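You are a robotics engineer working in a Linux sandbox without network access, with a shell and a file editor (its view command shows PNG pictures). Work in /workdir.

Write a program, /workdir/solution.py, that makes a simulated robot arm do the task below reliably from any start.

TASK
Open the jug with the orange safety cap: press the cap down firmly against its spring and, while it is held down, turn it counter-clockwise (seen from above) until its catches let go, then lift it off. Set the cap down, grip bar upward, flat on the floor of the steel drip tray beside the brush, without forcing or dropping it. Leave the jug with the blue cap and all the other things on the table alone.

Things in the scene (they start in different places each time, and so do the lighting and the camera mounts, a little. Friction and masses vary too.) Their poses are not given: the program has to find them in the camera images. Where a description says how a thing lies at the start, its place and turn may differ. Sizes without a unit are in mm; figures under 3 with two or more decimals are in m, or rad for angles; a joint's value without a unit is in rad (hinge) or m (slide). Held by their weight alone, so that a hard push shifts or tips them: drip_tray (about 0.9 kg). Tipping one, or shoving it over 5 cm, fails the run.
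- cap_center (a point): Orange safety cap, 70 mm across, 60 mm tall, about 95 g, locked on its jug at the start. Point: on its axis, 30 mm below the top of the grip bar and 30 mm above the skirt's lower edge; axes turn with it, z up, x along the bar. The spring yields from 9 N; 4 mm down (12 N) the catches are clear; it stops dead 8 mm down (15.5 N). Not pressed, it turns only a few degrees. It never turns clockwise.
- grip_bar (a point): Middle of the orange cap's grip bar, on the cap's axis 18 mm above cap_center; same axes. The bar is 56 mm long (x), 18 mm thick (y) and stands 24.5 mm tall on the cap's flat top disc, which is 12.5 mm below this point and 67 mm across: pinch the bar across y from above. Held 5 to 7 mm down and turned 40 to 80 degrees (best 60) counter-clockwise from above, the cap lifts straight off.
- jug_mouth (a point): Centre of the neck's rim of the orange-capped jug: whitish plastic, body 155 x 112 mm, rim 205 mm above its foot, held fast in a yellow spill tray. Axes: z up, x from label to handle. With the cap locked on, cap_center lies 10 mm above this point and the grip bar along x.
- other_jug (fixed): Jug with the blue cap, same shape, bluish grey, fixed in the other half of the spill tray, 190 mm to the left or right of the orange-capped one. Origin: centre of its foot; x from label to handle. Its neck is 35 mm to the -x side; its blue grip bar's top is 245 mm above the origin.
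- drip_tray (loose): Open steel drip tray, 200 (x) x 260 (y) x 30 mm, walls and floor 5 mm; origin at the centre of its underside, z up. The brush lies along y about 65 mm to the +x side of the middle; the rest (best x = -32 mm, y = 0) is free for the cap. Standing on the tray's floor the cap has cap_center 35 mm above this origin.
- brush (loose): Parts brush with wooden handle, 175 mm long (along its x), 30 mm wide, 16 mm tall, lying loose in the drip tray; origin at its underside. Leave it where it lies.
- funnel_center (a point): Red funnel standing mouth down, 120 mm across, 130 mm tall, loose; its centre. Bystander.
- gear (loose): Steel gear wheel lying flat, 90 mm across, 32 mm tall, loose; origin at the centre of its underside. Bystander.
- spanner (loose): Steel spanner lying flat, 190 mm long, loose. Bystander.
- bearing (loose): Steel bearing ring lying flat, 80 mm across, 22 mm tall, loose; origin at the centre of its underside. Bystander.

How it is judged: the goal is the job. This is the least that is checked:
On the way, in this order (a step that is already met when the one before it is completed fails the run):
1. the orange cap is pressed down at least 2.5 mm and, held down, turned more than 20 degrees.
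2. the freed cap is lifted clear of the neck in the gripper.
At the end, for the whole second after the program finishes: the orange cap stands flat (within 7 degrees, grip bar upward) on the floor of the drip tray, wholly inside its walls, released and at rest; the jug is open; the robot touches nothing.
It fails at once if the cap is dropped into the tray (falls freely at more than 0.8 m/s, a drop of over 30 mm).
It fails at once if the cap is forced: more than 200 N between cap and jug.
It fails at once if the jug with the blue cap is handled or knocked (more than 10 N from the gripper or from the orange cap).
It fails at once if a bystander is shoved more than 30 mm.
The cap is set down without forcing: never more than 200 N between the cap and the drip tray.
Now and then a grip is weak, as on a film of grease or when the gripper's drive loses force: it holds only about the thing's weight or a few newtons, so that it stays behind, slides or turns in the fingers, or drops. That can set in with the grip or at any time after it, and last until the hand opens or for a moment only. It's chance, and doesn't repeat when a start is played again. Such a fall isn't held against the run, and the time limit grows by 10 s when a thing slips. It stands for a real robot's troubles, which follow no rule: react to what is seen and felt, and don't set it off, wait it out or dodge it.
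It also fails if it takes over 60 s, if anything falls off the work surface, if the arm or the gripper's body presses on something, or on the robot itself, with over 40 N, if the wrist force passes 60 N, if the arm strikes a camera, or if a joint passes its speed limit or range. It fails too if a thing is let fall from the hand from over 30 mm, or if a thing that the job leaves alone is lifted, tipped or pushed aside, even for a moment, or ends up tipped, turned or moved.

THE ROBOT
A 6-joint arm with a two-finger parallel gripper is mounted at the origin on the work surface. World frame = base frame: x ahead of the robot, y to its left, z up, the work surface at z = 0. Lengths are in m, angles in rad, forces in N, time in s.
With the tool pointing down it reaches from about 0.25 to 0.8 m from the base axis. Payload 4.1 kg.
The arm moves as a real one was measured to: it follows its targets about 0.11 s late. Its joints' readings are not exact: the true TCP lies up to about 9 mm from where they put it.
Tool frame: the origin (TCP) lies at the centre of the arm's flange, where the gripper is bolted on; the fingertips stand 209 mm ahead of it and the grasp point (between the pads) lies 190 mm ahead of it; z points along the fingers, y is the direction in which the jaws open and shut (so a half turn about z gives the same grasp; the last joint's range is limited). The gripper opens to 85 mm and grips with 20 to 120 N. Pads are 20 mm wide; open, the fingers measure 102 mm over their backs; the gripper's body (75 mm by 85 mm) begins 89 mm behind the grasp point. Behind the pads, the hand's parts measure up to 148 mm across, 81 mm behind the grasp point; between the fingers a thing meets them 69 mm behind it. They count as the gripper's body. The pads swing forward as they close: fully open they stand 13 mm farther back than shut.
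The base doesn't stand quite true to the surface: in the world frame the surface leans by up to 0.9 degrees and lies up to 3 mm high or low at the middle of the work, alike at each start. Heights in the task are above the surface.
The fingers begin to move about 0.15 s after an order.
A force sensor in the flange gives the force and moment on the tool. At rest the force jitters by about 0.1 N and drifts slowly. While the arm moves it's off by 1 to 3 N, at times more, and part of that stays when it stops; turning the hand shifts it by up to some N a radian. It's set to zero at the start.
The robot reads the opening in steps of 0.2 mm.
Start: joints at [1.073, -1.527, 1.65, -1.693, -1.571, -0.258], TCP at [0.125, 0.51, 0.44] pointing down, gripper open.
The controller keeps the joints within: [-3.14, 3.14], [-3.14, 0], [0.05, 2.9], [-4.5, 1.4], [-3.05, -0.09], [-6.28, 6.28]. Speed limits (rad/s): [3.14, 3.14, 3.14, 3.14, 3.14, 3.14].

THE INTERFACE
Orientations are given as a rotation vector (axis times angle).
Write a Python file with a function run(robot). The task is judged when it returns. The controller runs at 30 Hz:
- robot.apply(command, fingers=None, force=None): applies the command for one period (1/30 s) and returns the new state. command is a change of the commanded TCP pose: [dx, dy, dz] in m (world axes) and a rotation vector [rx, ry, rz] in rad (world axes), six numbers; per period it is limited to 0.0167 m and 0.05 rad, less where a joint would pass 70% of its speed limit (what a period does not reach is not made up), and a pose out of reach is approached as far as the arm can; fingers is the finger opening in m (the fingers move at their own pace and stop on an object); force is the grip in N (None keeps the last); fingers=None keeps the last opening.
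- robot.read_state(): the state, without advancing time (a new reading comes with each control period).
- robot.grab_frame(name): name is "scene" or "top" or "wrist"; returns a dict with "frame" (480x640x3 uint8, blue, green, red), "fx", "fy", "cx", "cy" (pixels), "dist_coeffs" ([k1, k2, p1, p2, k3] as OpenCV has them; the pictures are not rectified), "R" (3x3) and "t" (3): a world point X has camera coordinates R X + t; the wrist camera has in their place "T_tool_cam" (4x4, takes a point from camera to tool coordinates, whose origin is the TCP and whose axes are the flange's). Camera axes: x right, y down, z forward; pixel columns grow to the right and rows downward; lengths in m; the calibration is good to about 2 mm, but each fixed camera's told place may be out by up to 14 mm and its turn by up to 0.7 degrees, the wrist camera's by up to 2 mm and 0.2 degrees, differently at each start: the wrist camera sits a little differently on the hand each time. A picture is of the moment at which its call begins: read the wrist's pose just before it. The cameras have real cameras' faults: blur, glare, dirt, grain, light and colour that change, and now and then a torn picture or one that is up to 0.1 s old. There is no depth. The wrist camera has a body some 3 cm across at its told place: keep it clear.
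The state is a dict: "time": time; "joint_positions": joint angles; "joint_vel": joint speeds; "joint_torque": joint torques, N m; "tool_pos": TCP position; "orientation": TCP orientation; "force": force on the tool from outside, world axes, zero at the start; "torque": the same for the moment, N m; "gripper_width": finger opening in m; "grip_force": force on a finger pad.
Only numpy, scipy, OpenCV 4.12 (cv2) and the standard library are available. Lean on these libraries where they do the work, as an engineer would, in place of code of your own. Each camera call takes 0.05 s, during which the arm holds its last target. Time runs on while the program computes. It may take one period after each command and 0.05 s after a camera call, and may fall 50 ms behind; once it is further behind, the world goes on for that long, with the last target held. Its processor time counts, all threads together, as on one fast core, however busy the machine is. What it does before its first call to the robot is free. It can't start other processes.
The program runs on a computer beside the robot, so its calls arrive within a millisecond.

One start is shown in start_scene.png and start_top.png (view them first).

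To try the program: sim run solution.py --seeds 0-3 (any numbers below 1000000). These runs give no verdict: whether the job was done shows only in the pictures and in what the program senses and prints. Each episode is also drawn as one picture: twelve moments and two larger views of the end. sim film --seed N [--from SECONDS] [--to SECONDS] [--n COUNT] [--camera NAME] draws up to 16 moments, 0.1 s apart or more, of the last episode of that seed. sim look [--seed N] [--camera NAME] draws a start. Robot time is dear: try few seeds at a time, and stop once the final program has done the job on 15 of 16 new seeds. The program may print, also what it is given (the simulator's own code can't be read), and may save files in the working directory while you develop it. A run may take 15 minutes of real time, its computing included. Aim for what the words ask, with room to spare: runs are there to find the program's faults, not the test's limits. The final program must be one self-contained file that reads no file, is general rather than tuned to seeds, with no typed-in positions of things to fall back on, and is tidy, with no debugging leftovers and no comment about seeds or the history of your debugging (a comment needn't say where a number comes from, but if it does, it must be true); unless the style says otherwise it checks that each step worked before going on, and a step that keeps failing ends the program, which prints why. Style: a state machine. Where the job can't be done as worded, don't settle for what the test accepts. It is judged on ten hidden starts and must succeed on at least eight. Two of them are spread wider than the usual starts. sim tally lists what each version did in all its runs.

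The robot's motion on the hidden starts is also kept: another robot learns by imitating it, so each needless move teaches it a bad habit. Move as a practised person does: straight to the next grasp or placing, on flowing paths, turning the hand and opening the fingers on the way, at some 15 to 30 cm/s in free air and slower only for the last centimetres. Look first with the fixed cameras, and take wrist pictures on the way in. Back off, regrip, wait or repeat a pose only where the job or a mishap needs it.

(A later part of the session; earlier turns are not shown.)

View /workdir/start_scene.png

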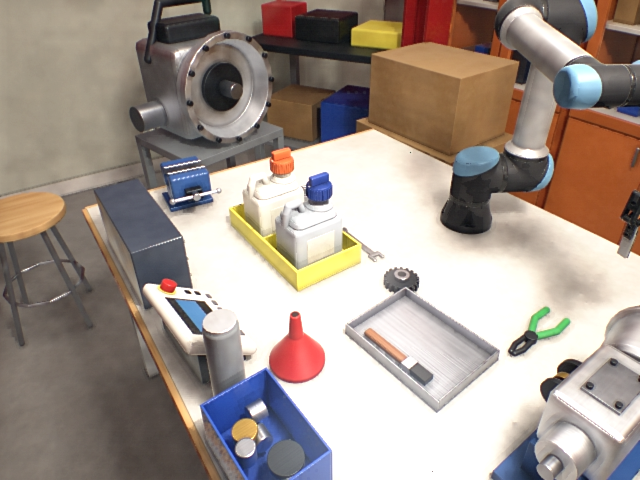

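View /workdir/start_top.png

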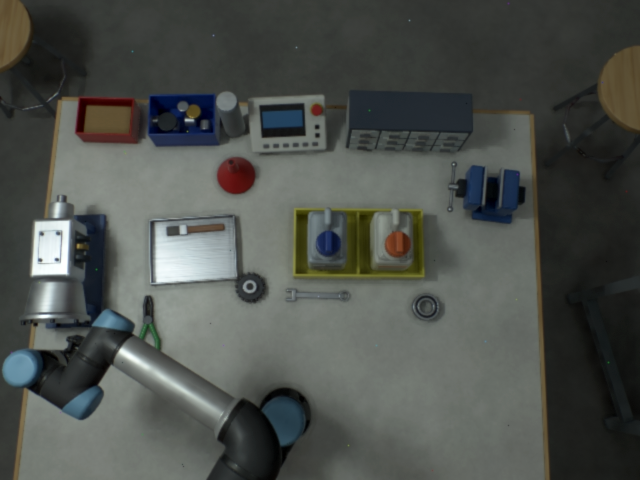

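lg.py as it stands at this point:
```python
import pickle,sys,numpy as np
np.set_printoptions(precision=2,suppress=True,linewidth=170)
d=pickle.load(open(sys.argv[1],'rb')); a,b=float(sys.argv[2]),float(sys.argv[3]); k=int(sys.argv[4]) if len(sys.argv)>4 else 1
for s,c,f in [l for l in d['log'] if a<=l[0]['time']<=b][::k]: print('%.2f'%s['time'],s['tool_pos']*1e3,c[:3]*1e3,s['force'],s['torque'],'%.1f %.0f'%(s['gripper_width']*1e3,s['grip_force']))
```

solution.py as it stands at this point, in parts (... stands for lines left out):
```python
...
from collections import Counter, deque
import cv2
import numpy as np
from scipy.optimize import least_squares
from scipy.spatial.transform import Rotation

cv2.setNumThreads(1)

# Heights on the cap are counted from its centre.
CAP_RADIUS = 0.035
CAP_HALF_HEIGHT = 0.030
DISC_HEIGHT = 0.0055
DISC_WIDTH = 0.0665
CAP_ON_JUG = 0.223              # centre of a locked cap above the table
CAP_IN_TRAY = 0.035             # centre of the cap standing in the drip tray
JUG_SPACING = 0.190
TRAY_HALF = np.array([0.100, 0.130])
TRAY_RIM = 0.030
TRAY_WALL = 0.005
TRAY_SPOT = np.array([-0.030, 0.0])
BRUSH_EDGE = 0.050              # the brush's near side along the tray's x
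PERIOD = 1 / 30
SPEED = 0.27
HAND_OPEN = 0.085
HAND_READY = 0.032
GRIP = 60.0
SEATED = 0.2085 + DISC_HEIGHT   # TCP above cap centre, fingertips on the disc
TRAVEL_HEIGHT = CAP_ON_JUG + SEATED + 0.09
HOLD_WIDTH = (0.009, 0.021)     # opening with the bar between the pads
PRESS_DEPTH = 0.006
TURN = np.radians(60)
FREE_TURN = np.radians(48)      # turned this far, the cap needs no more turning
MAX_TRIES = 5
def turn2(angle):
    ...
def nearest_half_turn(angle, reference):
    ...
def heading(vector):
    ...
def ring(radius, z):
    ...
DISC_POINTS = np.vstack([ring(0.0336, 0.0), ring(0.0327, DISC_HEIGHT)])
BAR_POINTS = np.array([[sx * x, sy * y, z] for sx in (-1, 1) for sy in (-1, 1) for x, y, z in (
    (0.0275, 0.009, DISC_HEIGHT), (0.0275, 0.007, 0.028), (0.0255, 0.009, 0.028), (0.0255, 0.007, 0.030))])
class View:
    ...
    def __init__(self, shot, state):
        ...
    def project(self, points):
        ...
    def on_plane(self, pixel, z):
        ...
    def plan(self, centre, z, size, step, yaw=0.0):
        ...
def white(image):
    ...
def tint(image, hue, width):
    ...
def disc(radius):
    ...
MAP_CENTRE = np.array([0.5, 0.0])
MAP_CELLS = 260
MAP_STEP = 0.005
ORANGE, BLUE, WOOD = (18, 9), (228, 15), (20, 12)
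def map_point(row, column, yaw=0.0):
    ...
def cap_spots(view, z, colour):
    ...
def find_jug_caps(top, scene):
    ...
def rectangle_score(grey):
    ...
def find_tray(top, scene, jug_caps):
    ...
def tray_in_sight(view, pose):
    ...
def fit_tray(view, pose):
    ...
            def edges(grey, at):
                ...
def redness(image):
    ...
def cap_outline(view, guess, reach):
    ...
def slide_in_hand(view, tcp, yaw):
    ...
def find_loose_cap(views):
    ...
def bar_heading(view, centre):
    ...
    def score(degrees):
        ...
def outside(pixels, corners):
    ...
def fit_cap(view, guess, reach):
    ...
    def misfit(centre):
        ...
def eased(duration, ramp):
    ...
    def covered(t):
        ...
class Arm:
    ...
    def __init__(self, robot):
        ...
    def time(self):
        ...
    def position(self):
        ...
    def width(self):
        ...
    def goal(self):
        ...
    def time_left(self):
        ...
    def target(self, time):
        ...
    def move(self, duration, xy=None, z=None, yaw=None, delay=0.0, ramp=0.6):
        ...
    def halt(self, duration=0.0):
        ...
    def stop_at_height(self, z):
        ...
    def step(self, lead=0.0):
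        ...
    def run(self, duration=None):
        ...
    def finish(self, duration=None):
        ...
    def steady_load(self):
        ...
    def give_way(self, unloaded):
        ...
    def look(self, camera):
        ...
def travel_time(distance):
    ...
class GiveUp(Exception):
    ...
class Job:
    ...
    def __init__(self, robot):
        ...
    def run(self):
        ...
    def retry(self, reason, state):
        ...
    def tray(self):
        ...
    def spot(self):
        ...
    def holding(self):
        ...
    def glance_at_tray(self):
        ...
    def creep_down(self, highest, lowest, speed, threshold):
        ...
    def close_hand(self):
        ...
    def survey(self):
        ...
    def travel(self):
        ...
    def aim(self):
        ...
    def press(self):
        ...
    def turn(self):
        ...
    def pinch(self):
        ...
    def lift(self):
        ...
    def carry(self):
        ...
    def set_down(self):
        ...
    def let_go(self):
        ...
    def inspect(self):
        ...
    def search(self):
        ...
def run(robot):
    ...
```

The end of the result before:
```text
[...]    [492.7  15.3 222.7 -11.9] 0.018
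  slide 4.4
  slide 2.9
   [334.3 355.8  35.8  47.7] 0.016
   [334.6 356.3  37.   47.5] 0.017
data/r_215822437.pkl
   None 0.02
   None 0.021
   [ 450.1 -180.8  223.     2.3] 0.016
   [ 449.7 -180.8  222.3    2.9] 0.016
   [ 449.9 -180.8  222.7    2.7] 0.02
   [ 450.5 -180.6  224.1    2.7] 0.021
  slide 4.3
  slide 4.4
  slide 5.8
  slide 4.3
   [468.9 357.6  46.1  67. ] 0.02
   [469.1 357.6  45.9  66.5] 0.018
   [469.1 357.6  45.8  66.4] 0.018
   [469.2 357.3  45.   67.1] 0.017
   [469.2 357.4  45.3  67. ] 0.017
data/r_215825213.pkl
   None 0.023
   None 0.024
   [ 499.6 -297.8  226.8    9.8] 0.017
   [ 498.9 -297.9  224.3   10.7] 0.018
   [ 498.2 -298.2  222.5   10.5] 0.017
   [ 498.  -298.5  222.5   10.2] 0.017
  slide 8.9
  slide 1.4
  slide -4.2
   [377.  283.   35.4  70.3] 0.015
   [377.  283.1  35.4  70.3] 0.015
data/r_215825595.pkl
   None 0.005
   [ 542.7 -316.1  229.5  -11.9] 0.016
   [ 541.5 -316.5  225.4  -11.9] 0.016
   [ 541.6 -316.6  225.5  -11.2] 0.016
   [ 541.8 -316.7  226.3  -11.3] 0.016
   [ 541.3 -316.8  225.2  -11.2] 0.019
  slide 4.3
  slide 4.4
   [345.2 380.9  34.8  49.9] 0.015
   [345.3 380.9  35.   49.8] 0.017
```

```bash
cd /workdir; sed -i 's/DISC_WIDTH = 0.0665/DISC_WIDTH = 0.0654/' solution.py; cat solution.py dbg.py > dev.py; sim run dev.py --seeds 3-10 > o.txt; grep -vE "DBG (\[|None|tray)|^     \[|drawn" o.txt
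```

```text
seed 3: ran (15.16 s, 0.11 s of it while the program computed)
  peaks (forces smoothed over 0.04 s; joint_speed as a share of its limit): {'wrist_N': 12.81, 'joint_speed': 0.32}
  printed:
      0.0 s  survey
      0.3 s  travel
      3.3 s  aim
      4.2 s  press
    DBG touch 0.4376090642267093 0.43680857729233474
    DBG push 12.813925305258355 [ 0.45   -0.1809  0.4333] 0.014395999999999999
      5.6 s  turn
    DBG turned [ 1.3543  0.5932 12.8513 -0.2654 -0.6391 -0.2006] 0.016284 [ 0.45   -0.1812  0.4316  1.0868]
      7.0 s  lift
      7.8 s  carry
     10.9 s  set_down
    DBG slide -0.0017134378035390061
    DBG floor 0.24907636194826827 0.249 [0.429  0.3629 0.229  1.0868]
    DBG rest 4.082265625224887
     12.5 s  let_go
     13.7 s  inspect
    DBG final [0.4293 0.3647 0.0396 1.0699] [-0.0296  0.0018]
    Done: the cap stands in the drip tray.
    /workdir/data/r_215975209.pkl
seed 4: ran (15.12 s, 0.07 s of it while the program computed)
  peaks (forces smoothed over 0.04 s; joint_speed as a share of its limit): {'wrist_N': 12.58, 'joint_speed': 0.32}
  printed:
      0.0 s  survey
      0.2 s  travel
      3.1 s  aim
      4.0 s  press
    DBG touch 0.438479374864869 0.43562242953960056
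    DBG push 12.410293192546964 [ 0.5812 -0.0748  0.4343] 0.014395999999999999
      5.3 s  turn
    DBG turned [-1.8082 -6.2944 11.9618 -0.6871  0.1649 -0.0694] 0.014395999999999999 [ 0.5812 -0.075   0.4325  0.8656]
      6.7 s  lift
      7.6 s  carry
     10.2 s  set_down
    DBG slide 0.00874503969186813
    DBG floor 0.24912309246924305 0.249 [0.4215 0.3462 0.229  0.8656]
    DBG rest 4.959081339644667
     12.4 s  let_go
     13.6 s  inspect
    DBG final [0.4213 0.3456 0.0304 0.865 ] [-0.0301 -0.0005]
    Done: the cap stands in the drip tray.
    /workdir/data/r_215974803.pkl
seed 5: ran (15.26 s, 0.11 s of it while the program computed)
  peaks (forces smoothed over 0.04 s; joint_speed as a share of its limit): {'wrist_N': 15.17, 'joint_speed': 0.32}
  printed:
      0.0 s  survey
      0.3 s  travel
      3.5 s  aim
      4.3 s  press
    DBG touch 0.43817171504122143 0.43438136578637004
    DBG push 14.306409914880877 [ 0.468  -0.2379  0.434 ] 0.014395999999999999
      5.6 s  turn
    DBG turned [-3.1362  4.4819 12.3586  1.142   0.0743 -0.1956] 0.014395999999999999 [ 0.4679 -0.2376  0.4322  1.0441]
      7.0 s  lift
      7.8 s  carry
     10.6 s  set_down
    DBG slide 0.005639633516162666
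    DBG floor 0.24994644198888927 0.249 [0.4226 0.2273 0.229  1.0441]
    DBG rest 4.260883678757732
     12.6 s  let_go
     13.8 s  inspect
    DBG final [0.4254 0.2304 0.0429 1.043 ] [-0.0271  0.003 ]
    Done: the cap stands in the drip tray.
    /workdir/data/r_215975649.pkl
seed 6: ran (15.14 s, 0.09 s of it while the program computed)
  peaks (forces smoothed over 0.04 s; joint_speed as a share of its limit): {'wrist_N': 13.81, 'joint_speed': 0.32}
  printed:
      0.0 s  survey
      0.2 s  travel
      3.4 s  aim
      4.2 s  press
    DBG touch 0.43820533499718173 0.4380316695280254
    DBG push 13.922437834467594 [ 0.5016 -0.1838  0.434 ] 0.014395999999999999
      5.7 s  turn
    DBG turned [-0.9418  4.9491 12.8232  0.0817 -0.4058 -0.3777] 0.014395999999999999 [ 0.5016 -0.1839  0.4322  0.9996]
      7.1 s  lift
      7.9 s  carry
     10.9 s  set_down
    DBG slide -0.0031175634473267415
    DBG floor 0.2486287126720069 0.249 [0.3573 0.3022 0.229  0.9996]
    DBG rest 5.322221243682242
     12.5 s  let_go
     13.6 s  inspect
    DBG final [0.3581 0.3022 0.0366 0.9897] [-0.0292 -0.0001]
    Done: the cap stands in the drip tray.
    /workdir/data/r_215976109.pkl
seed 7: ran (18.06 s, 0.14 s of it while the program computed)
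  peaks (forces smoothed over 0.04 s; joint_speed as a share of its limit): {'wrist_N': 22.31, 'joint_speed': 0.32}
  printed:
      0.0 s  survey
      0.3 s  travel
      2.7 s  aim
      3.5 s  press
    DBG touch 0.43580376832751777 0.43890788875569925
    DBG push 13.542189708110133 [0.4708 0.04   0.4315] 0.014395999999999999
      5.1 s  turn
             the cap did not turn with the hand
      5.6 s  let_go
      6.7 s  inspect
      6.8 s  aim
      7.9 s  press
    DBG touch 0.432560321951198 0.4376088479841022
    DBG push 21.773529357997976 [0.4716 0.04   0.4285] 0.014632
      9.6 s  turn
    DBG turned [-0.0067  0.1541 12.9899 -0.4759  0.1171 -0.1421] 0.014632 [0.4715 0.04   0.4295 0.9303]
     10.8 s  lift
     11.7 s  carry
     13.7 s  set_down
    DBG slide -0.0002877400962766876
    DBG floor 0.248708633377562 0.249 [0.393  0.3258 0.229  0.9303]
    DBG rest 5.604208406411324
     15.4 s  let_go
     16.6 s  inspect
    DBG final [0.3922 0.3259 0.0358 0.944 ] [-0.0308  0.    ]
    Done: the cap stands in the drip tray.
    /workdir/data/r_216014130.pkl
seed 8: ran (17.56 s, 0.11 s of it while the program computed)
  peaks (forces smoothed over 0.04 s; joint_speed as a share of its limit): {'wrist_N': 13.14, 'joint_speed': 0.32}
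  printed:
      0.0 s  survey
      0.3 s  travel
      3.1 s  aim
      3.9 s  press
    DBG touch 0.43743411698543755 0.43727622781814035
    DBG push 12.27527920167629 [ 0.5316 -0.0498  0.4332] 0.014395999999999999
      5.3 s  turn
             the cap did not turn with the hand
      6.6 s  let_go
      7.8 s  inspect
      7.9 s  aim
      8.4 s  pinch
     10.2 s  lift
     11.1 s  carry
     13.3 s  set_down
    DBG slide 0.004123086487487562
    DBG floor 0.25331919790817764 0.249 [0.4453 0.299  0.229  1.1856]
    DBG rest 5.828046234631446
     14.9 s  let_go
     16.1 s  inspect
    DBG final [0.4456 0.3001 0.0345 1.1773] [-0.0298  0.0011]
    Done: the cap stands in the drip tray.
    /workdir/data/r_216009994.pkl
seed 9: ran (14.48 s, 0.1 s of it while the program computed)
  peaks (forces smoothed over 0.04 s; joint_speed as a share of its limit): {'wrist_N': 12.92, 'joint_speed': 0.32}
  printed:
      0.0 s  survey
      0.2 s  travel
      3.4 s  aim
      4.2 s  press
    DBG touch 0.4385067979872885 0.4383908956550371
    DBG push 12.750403139984376 [ 0.5352 -0.1492  0.4343] 0.014395999999999999
      5.7 s  turn
    DBG turned [ 4.5452  2.7294 12.3604  0.1349 -0.5136 -0.338 ] 0.014395999999999999 [ 0.5352 -0.1495  0.4325  1.1804]
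      7.1 s  lift
      8.0 s  carry
     10.3 s  set_down
    DBG slide 0.0011599707999210083
    DBG floor 0.25107813238249166 0.249 [0.4966 0.2211 0.229  1.1804]
    DBG rest 4.316444640522907
     11.8 s  let_go
     13.0 s  inspect
    DBG final [0.4985 0.2224 0.04   1.1533] [-0.0282  0.0016]
    Done: the cap stands in the drip tray.
    /workdir/data/r_216003542.pkl
seed 10: ran (14.83 s, 0.08 s of it while the program computed)
  peaks (forces smoothed over 0.04 s; joint_speed as a share of its limit): {'wrist_N': 14.64, 'joint_speed': 0.32}
  printed:
      0.0 s  survey
      0.2 s  travel
      3.2 s  aim
      4.0 s  press
    DBG touch 0.43808900064522527 0.43593154703132875
    DBG push 14.238762514074017 [ 0.5151 -0.1357  0.4339] 0.014395999999999999
      5.4 s  turn
    DBG turned [-2.2527 -6.6278 12.5915 -1.9487 -0.0302 -0.151 ] 0.014395999999999999 [ 0.5149 -0.1367  0.4321  0.8846]
      6.8 s  lift
      7.8 s  carry
     10.4 s  set_down
    DBG slide 0.004122779863997354
    DBG floor 0.25158023366127535 0.249 [0.6029 0.3489 0.229  0.8846]
    DBG rest 4.318619249948202
     12.2 s  let_go
     13.3 s  inspect
    DBG final [0.6029 0.3511 0.038  0.8883] [-0.0304  0.0022]
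    Done: the cap stands in the drip tray.
    /workdir/data/r_216003915.pkl
8 run
```

```bash
cd /workdir; python3 lg.py data/r_216014130.pkl 5.0 6.0 2; echo;  python3 lg.py data/r_216014130.pkl 8.8 10 2; echo; python3 lg.py data/r_216009994.pkl 5.2 7 2; echo; python3 lg.py data/r_215975209.pkl 5.5 8 2; grep -A22 "seed 7" o.txt | grep "DBG \["
```

```text
5.01 [470.8   39.71 432.68] [ 0.   0.  -0.5] [-1.48 -1.35 13.07] [ 0.97  0.16 -0.1 ] 16.3 29
5.08 [470.8   40.01 431.83] [-0.    0.02 -0.13] [-1.87 -0.11 15.01] [ 1.02  0.31 -0.04] 14.4 63
5.14 [470.79  39.97 431.18] [-0.  0.  0.] [-1.88 -2.57 14.44] [ 0.26  0.24 -0.03] 14.4 67
5.21 [470.79  39.96 430.9 ] [0. 0. 0.] [-1.79 -2.69 13.65] [ 0.21  0.19 -0.03] 17.5 18
5.28 [470.79  39.97 430.86] [0. 0. 0.] [-1.75 -3.04 13.75] [ 0.19  0.15 -0.09] 17.5 18
5.34 [470.79  39.96 430.85] [0. 0. 0.] [-0.81 -3.95 12.84] [ 0.04  0.02 -0.19] 17.5 18
5.41 [470.8   39.9  430.83] [0. 0. 0.] [-0.49 -4.31 12.54] [-0.33  0.03 -0.23] 17.5 19
5.47 [470.8   39.82 430.83] [-0. -0.  0.] [-1.1  -4.48 12.4 ] [-0.64  0.13 -0.22] 17.5 18
5.54 [470.82  39.77 430.85] [-0.   -0.01  0.  ] [-1.38 -5.42 12.61] [-0.79  0.08 -0.21] 17.7 17
5.61 [470.82  39.73 430.86] [-0.   -0.01  0.  ] [-0.78 -5.95 11.82] [-0.87  0.03 -0.21] 17.9 17
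5.67 [470.82  39.72 430.85] [0. 0. 0.] [-0.18 -5.99 12.9 ] [-0.81  0.02 -0.19] 17.9 17
5.74 [470.81  39.71 430.86] [0. 0. 0.] [-0.33 -5.59 13.52] [-0.59  0.08 -0.07] 19.1 7
5.81 [470.8   39.88 430.79] [0. 0. 0.] [-0.27 -2.16 12.38] [ 0.21 -0.02 -0.03] 28.8 6
5.88 [470.8   39.91 430.76] [0.   0.   0.09] [-0.13 -1.97 11.61] [ 0.15 -0.06 -0.03] 38.7 6
5.94 [470.78  39.93 430.71] [0.   0.   0.69] [-0.8  -1.77  3.61] [ 0.33  0.01 -0.01] 48.9 2

8.81 [471.63  40.22 441.23] [ 0.    0.   -0.67] [-0.34 -3.09 -0.25] [-0.08 -0.01 -0.02] 32.1 0
8.88 [471.62  40.22 439.7 ] [ 0.    0.   -0.67] [-0.11 -3.87  0.04] [-0.1  -0.02 -0.04] 32.1 0
8.94 [471.61  40.22 438.31] [ 0.    0.   -0.67] [-0.65 -3.56  0.31] [-0.1  -0.02 -0.03] 32.1 0
9.01 [471.62  40.22 436.97] [ 0.    0.   -0.67] [-0.45 -2.89  0.55] [-0.07 -0.01 -0.02] 32.1 0
9.07 [471.61  40.22 435.65] [ 0.    0.   -0.67] [-0.32 -2.66  0.23] [-0.08 -0.01 -0.02] 32.1 0
9.14 [471.61  40.22 434.31] [ 0.    0.   -0.67] [-0.22 -3.34  0.35] [-0.08 -0.01 -0.02] 32.1 0
9.21 [471.62  40.22 432.98] [ 0.    0.   -0.67] [-1.   -3.58  4.47] [-0.2   0.06 -0.03] 32.1 3
9.28 [471.6   40.24 432.16] [ 0.    0.   -0.04] [-3.2  -3.21 11.01] [ 0.07  0.71 -0.05] 32.1 5
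9.34 [471.56  40.26 431.4 ] [-0.01  0.   -0.45] [-2.98 -3.29 11.5 ] [ 0.04  0.71 -0.03] 32.1 6
9.41 [471.53  40.25 430.73] [-0.01  0.   -0.49] [-1.96 -5.63 12.31] [-0.79  0.31 -0.03] 30.7 6
9.47 [471.59  40.13 430.04] [-0.   -0.01 -0.5 ] [-1.07 -6.07 13.84] [-0.95  0.   -0.01] 21.2 7
9.54 [471.59  40.06 429.2 ] [-0.   -0.02 -0.37] [-1.48 -5.54 14.85] [-0.86  0.17 -0.02] 14.6 66
9.61 [471.58  40.02 428.47] [-0.   -0.01 -0.01] [-3.35 -4.5  22.05] [-0.75  0.85 -0.04] 14.6 67
9.68 [471.5   40.02 428.36] [-0.02 -0.01  0.49] [-3.9  -5.07 23.78] [-0.72  1.07 -0.05] 14.6 68
9.74 [471.46  40.   428.55] [-0.01 -0.01  0.89] [-1.84 -5.61 15.33] [-0.82  0.23 -0.06] 14.6 66
9.81 [471.49  39.98 429.38] [ 0.   -0.01  0.08] [-0.54 -5.9  13.87] [-0.78  0.01 -0.17] 14.6 66
9.88 [471.5   39.95 430.2 ] [-0.   -0.01  0.  ] [-0.05 -5.73 13.77] [-0.79 -0.04 -0.22] 14.6 65
9.94 [471.51  39.94 430.5 ] [ 0.   -0.01  0.  ] [ 0.09 -5.   13.43] [-0.66 -0.09 -0.21] 14.6 65

5.21 [531.62 -49.83 434.92] [-0.   -0.01 -0.51] [-2.54  5.19 10.83] [-0.8  -0.06 -0.1 ] 21.2 5
5.28 [531.6  -49.82 434.01] [ 0.    0.   -0.38] [-3.08  6.38 11.96] [-0.39  0.13 -0.15] 14.4 64
5.34 [531.59 -49.83 433.18] [-0.   -0.   -0.01] [-2.8   6.01 12.5 ] [-0.37  0.03 -0.19] 14.4 68
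5.41 [531.59 -49.83 432.74] [0. 0. 0.] [-2.91  6.11 12.6 ] [-0.35  0.03 -0.15] 16.3 40
5.47 [531.59 -49.83 432.61] [0. 0. 0.] [-2.91  6.17 12.65] [-0.34  0.08 -0.19] 17.5 19
5.54 [531.6  -49.82 432.6 ] [0. 0. 0.] [-2.96  6.42 12.27] [-0.36 -0.   -0.26] 17.5 19
5.61 [531.6  -49.84 432.6 ] [ 0. -0.  0.] [-2.87  5.57 12.26] [-0.49 -0.03 -0.31] 17.5 20
5.67 [531.6  -49.87 432.6 ] [-0. -0.  0.] [-3.69  4.91 11.94] [-0.61  0.02 -0.31] 17.5 20
5.74 [531.6  -49.9  432.61] [-0.   -0.01  0.  ] [-3.47  4.39 12.56] [-0.71 -0.   -0.31] 17.5 20
5.81 [531.59 -49.93 432.62] [-0.   -0.01  0.  ] [-2.55  3.98 13.01] [-0.75  0.04 -0.29] 17.5 21
5.88 [531.59 -49.96 432.61] [ 0.   -0.01  0.  ] [-3.54  3.76 12.62] [-0.75 -0.03 -0.3 ] 17.5 21
5.94 [531.61 -49.99 432.63] [ 0.   -0.01  0.  ] [-2.1   3.05 13.36] [-0.72 -0.15 -0.3 ] 17.5 21
6.01 [531.61 -50.   432.62] [ 0.   -0.01  0.  ] [-2.65  2.36 13.13] [-0.8  -0.11 -0.28] 17.5 21
6.08 [531.61 -50.02 432.63] [ 0.   -0.01  0.  ] [-2.74  1.91 12.4 ] [-0.81 -0.1  -0.3 ] 17.5 21
6.14 [531.61 -50.05 432.63] [ 0.   -0.01  0.  ] [-2.19  1.18 12.32] [-0.73 -0.1  -0.28] 17.5 21
6.21 [531.61 -50.04 432.63] [ 0.   -0.01  0.  ] [-2.46  1.41 12.75] [-0.64 -0.12 -0.29] 17.5 21
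6.28 [531.61 -50.08 432.64] [ 0.   -0.01  0.  ] [-2.63  0.54 12.21] [-0.87 -0.05 -0.27] 17.5 21
6.34 [531.62 -50.12 432.65] [ 0.   -0.02  0.  ] [-1.25  1.16 12.8 ] [-0.85 -0.17 -0.28] 17.5 21
6.41 [531.62 -50.14 432.64] [ 0.   -0.01  0.  ] [-1.02 -0.93 12.89] [-0.85 -0.14 -0.24] 17.5 20
6.47 [531.63 -50.17 432.64] [ 0.   -0.01  0.  ] [-0.61 -0.89 13.16] [-0.82 -0.17 -0.26] 17.5 20
6.54 [531.63 -50.18 432.66] [ 0.   -0.01  0.  ] [-0.88 -1.28 12.29] [-0.74 -0.23 -0.25] 17.5 20
6.61 [531.66 -50.18 432.66] [ 0.   -0.01  0.  ] [ 0.38 -0.17 12.18] [-0.46 -0.44 -0.28] 17.7 20
6.67 [531.68 -50.15 432.66] [ 0. -0.  0.] [ 0.36  0.53 12.72] [-0.38 -0.5  -0.3 ] 17.9 20
6.74 [531.7  -50.04 432.66] [0. 0. 0.] [ 1.63  2.53 12.57] [ 0.39 -0.62  0.14] 14.4 66
6.81 [531.72 -49.96 432.66] [0. 0. 0.] [ 1.42  1.99 11.75] [ 0.43 -0.68  0.17] 15.8 41
6.88 [531.57 -49.88 432.44] [0. 0. 0.] [-4.21  2.83 11.95] [ 0.7   1.26 -0.02] 25.3 6
6.94 [531.5  -49.89 432.27] [0.   0.   0.08] [-3.36  2.68 10.86] [ 0.51  1.1  -0.03] 35.2 6

5.51 [ 450.02 -180.72  434.5 ] [-0.   -0.01 -0.51] [ 0.8  -3.44  9.28] [-0.67  0.03  0.04] 16.3 28
5.58 [ 450.   -180.93  433.72] [-0.   -0.01 -0.14] [ 0.01 -5.01 12.17] [-0.93  0.15 -0.01] 14.4 63
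5.64 [ 449.99 -180.92  433.05] [0. 0. 0.] [ 0.49 -3.79 11.83] [-0.43  0.05 -0.01] 14.4 68
5.71 [ 449.99 -180.92  432.78] [0. 0. 0.] [ 0.64 -3.38 12.03] [-0.43  0.02 -0.02] 16.3 37
5.78 [ 450.   -180.93  432.71] [0. 0. 0.] [ 0.89 -3.72 12.07] [-0.43  0.05 -0.08] 16.3 37
5.84 [ 449.99 -180.95  432.71] [-0. -0.  0.] [-0.26 -4.31 11.98] [-0.54  0.04 -0.2 ] 16.3 37
5.91 [ 449.98 -180.95  432.7 ] [-0. -0.  0.] [-1.24 -3.79 11.39] [-0.61  0.15 -0.2 ] 16.3 37
5.97 [ 449.97 -180.99  432.71] [-0.   -0.01  0.  ] [ 0.04 -3.77 11.99] [-0.7   0.16 -0.22] 16.3 37
6.04 [ 449.96 -181.01  432.72] [-0.   -0.01  0.  ] [-0.75 -4.29 12.48] [-0.76  0.18 -0.22] 16.3 36
6.11 [ 449.95 -181.05  432.73] [-0.   -0.01  0.  ] [-0.27 -4.02 12.78] [-0.78  0.16 -0.2 ] 16.3 36
6.17 [ 449.96 -181.06  432.73] [-0.   -0.01  0.  ] [ 0.13 -4.38 12.06] [-0.81  0.   -0.2 ] 16.3 36
6.24 [ 449.97 -181.07  432.75] [ 0.   -0.01  0.  ] [ 0.23 -3.77 12.99] [-0.75 -0.18 -0.23] 16.3 36
6.31 [ 449.99 -181.08  432.76] [ 0.   -0.01  0.  ] [ 0.6  -3.13 12.12] [-0.77 -0.24 -0.21] 16.3 36
6.38 [ 449.99 -181.11  432.78] [ 0.   -0.01  0.  ] [ 0.92 -3.17 11.35] [-0.82 -0.25 -0.21] 16.3 36
6.44 [ 450.   -181.12  432.77] [ 0.   -0.01  0.  ] [ 0.53 -3.05 12.03] [-0.72 -0.12 -0.21] 16.3 36
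6.51 [ 449.99 -181.13  432.73] [ 0. -0.  0.] [ 0.38 -3.06 12.67] [-0.6  -0.06 -0.23] 16.3 36
6.58 [ 449.98 -181.15  432.73] [-0.   -0.01  0.  ] [ 0.09 -3.   12.25] [-0.78  0.07 -0.17] 16.3 36
6.64 [ 449.97 -181.2   432.75] [-0.   -0.01  0.  ] [-0.21 -3.03 12.14] [-0.87  0.05 -0.2 ] 16.3 36
6.71 [ 449.96 -181.23  432.74] [-0.   -0.01  0.  ] [-0.19 -3.13 11.67] [-0.93  0.08 -0.2 ] 16.3 36
6.78 [ 449.96 -181.27  432.75] [-0.   -0.02  0.  ] [-0.04 -3.51 12.27] [-0.96  0.06 -0.17] 16.3 36
6.84 [ 449.98 -181.27  432.77] [ 0.   -0.01  0.  ] [ 0.12 -2.67 11.19] [-0.76 -0.26 -0.22] 16.3 36
6.91 [ 450.02 -181.25  432.77] [ 0.01 -0.01  0.  ] [ 1.53 -2.22 11.95] [-0.54 -0.49 -0.25] 16.3 36
6.97 [ 450.05 -181.23  432.78] [ 0.01 -0.    0.  ] [ 1.46 -1.72 12.01] [-0.35 -0.57 -0.23] 16.3 36
7.04 [ 450.06 -181.22  432.78] [ 0.01 -0.    0.01] [ 1.79 -2.13 12.02] [-0.27 -0.7  -0.18] 16.3 36
7.11 [ 450.1 -181.2  432.8] [ 0.01 -0.    0.24] [ 1.85 -1.83 11.83] [-0.25 -0.73 -0.2 ] 16.3 36
7.17 [ 450.09 -181.19  432.94] [ 0.01 -0.    0.67] [ 1.73 -1.71  9.92] [-0.22 -0.69 -0.16] 16.3 36
7.24 [ 450.12 -181.19  433.61] [ 0.01 -0.    1.09] [ 2.74 -1.62  8.83] [-0.23 -0.71 -0.15] 16.3 36
7.31 [ 450.14 -181.2   435.09] [ 0.01 -0.    1.32] [ 1.65 -1.68  6.8 ] [-0.26 -0.72 -0.13] 16.3 35
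7.38 [ 450.15 -181.2   437.2 ] [ 0.01 -0.    1.36] [ 1.64 -1.19  6.33] [-0.16 -0.69 -0.09] 16.3 34
7.44 [ 450.13 -181.16  439.39] [ 0.01 -0.    1.47] [-0.29 -0.47 -2.81] [ 0.04 -0.09 -0.  ] 16.3 29
7.51 [ 450.12 -181.17  441.68] [0.   0.   1.78] [ 0.7  -0.51 -3.02] [ 0.05 -0.08 -0.  ] 16.3 29
7.58 [ 450.14 -181.17  444.79] [0.   0.   2.39] [ 0.76 -0.89 -2.5 ] [ 0.07 -0.09 -0.  ] 16.0 36
7.64 [ 450.16 -181.17  448.74] [0.  0.  3.3] [ 0.22 -0.38 -2.83] [ 0.07 -0.09  0.  ] 16.0 36
7.71 [ 450.17 -181.2   454.07] [0.   0.   4.22] [ 0.19 -0.4  -2.66] [ 0.06 -0.08  0.  ] 16.0 36
7.78 [ 450.18 -181.22  461.13] [0.   0.   4.93] [-0.27 -1.19 -3.17] [-0.04 -0.02  0.  ] 16.0 36
7.84 [ 450.2  -181.24  469.82] [0.   0.   5.29] [-0.42 -1.38 -2.41] [-0.04 -0.03 -0.  ] 16.0 36
7.91 [ 450.23 -181.25  479.68] [-0.01  0.16  5.29] [-0.12 -0.99 -2.1 ] [-0.05 -0.03 -0.01] 16.0 36
7.97 [ 450.24 -181.1   490.09] [-0.03  0.82  4.93] [-0.14 -0.4  -2.51] [-0.06 -0.03 -0.  ] 16.0 36
    DBG [ 0.4708  0.0398  0.2256 -0.1052] [0.4406 0.0704 0.5269]
    DBG [ 0.4707  0.0399  0.2249 -0.1206] [0.4621 0.0406 0.5262]
    DBG [ 0.4709  0.0398  0.2249 -0.1169] [0.4708 0.0398 0.5009]
    DBG [0.4714 0.0401 0.2231 0.1204] [0.4708 0.0399 0.5087]
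    DBG [0.4716 0.0402 0.224  0.117 ] [0.4714 0.0401 0.4922]
    DBG [0.4717 0.0403 0.2236 0.1195] [0.4714 0.0401 0.4844]
```

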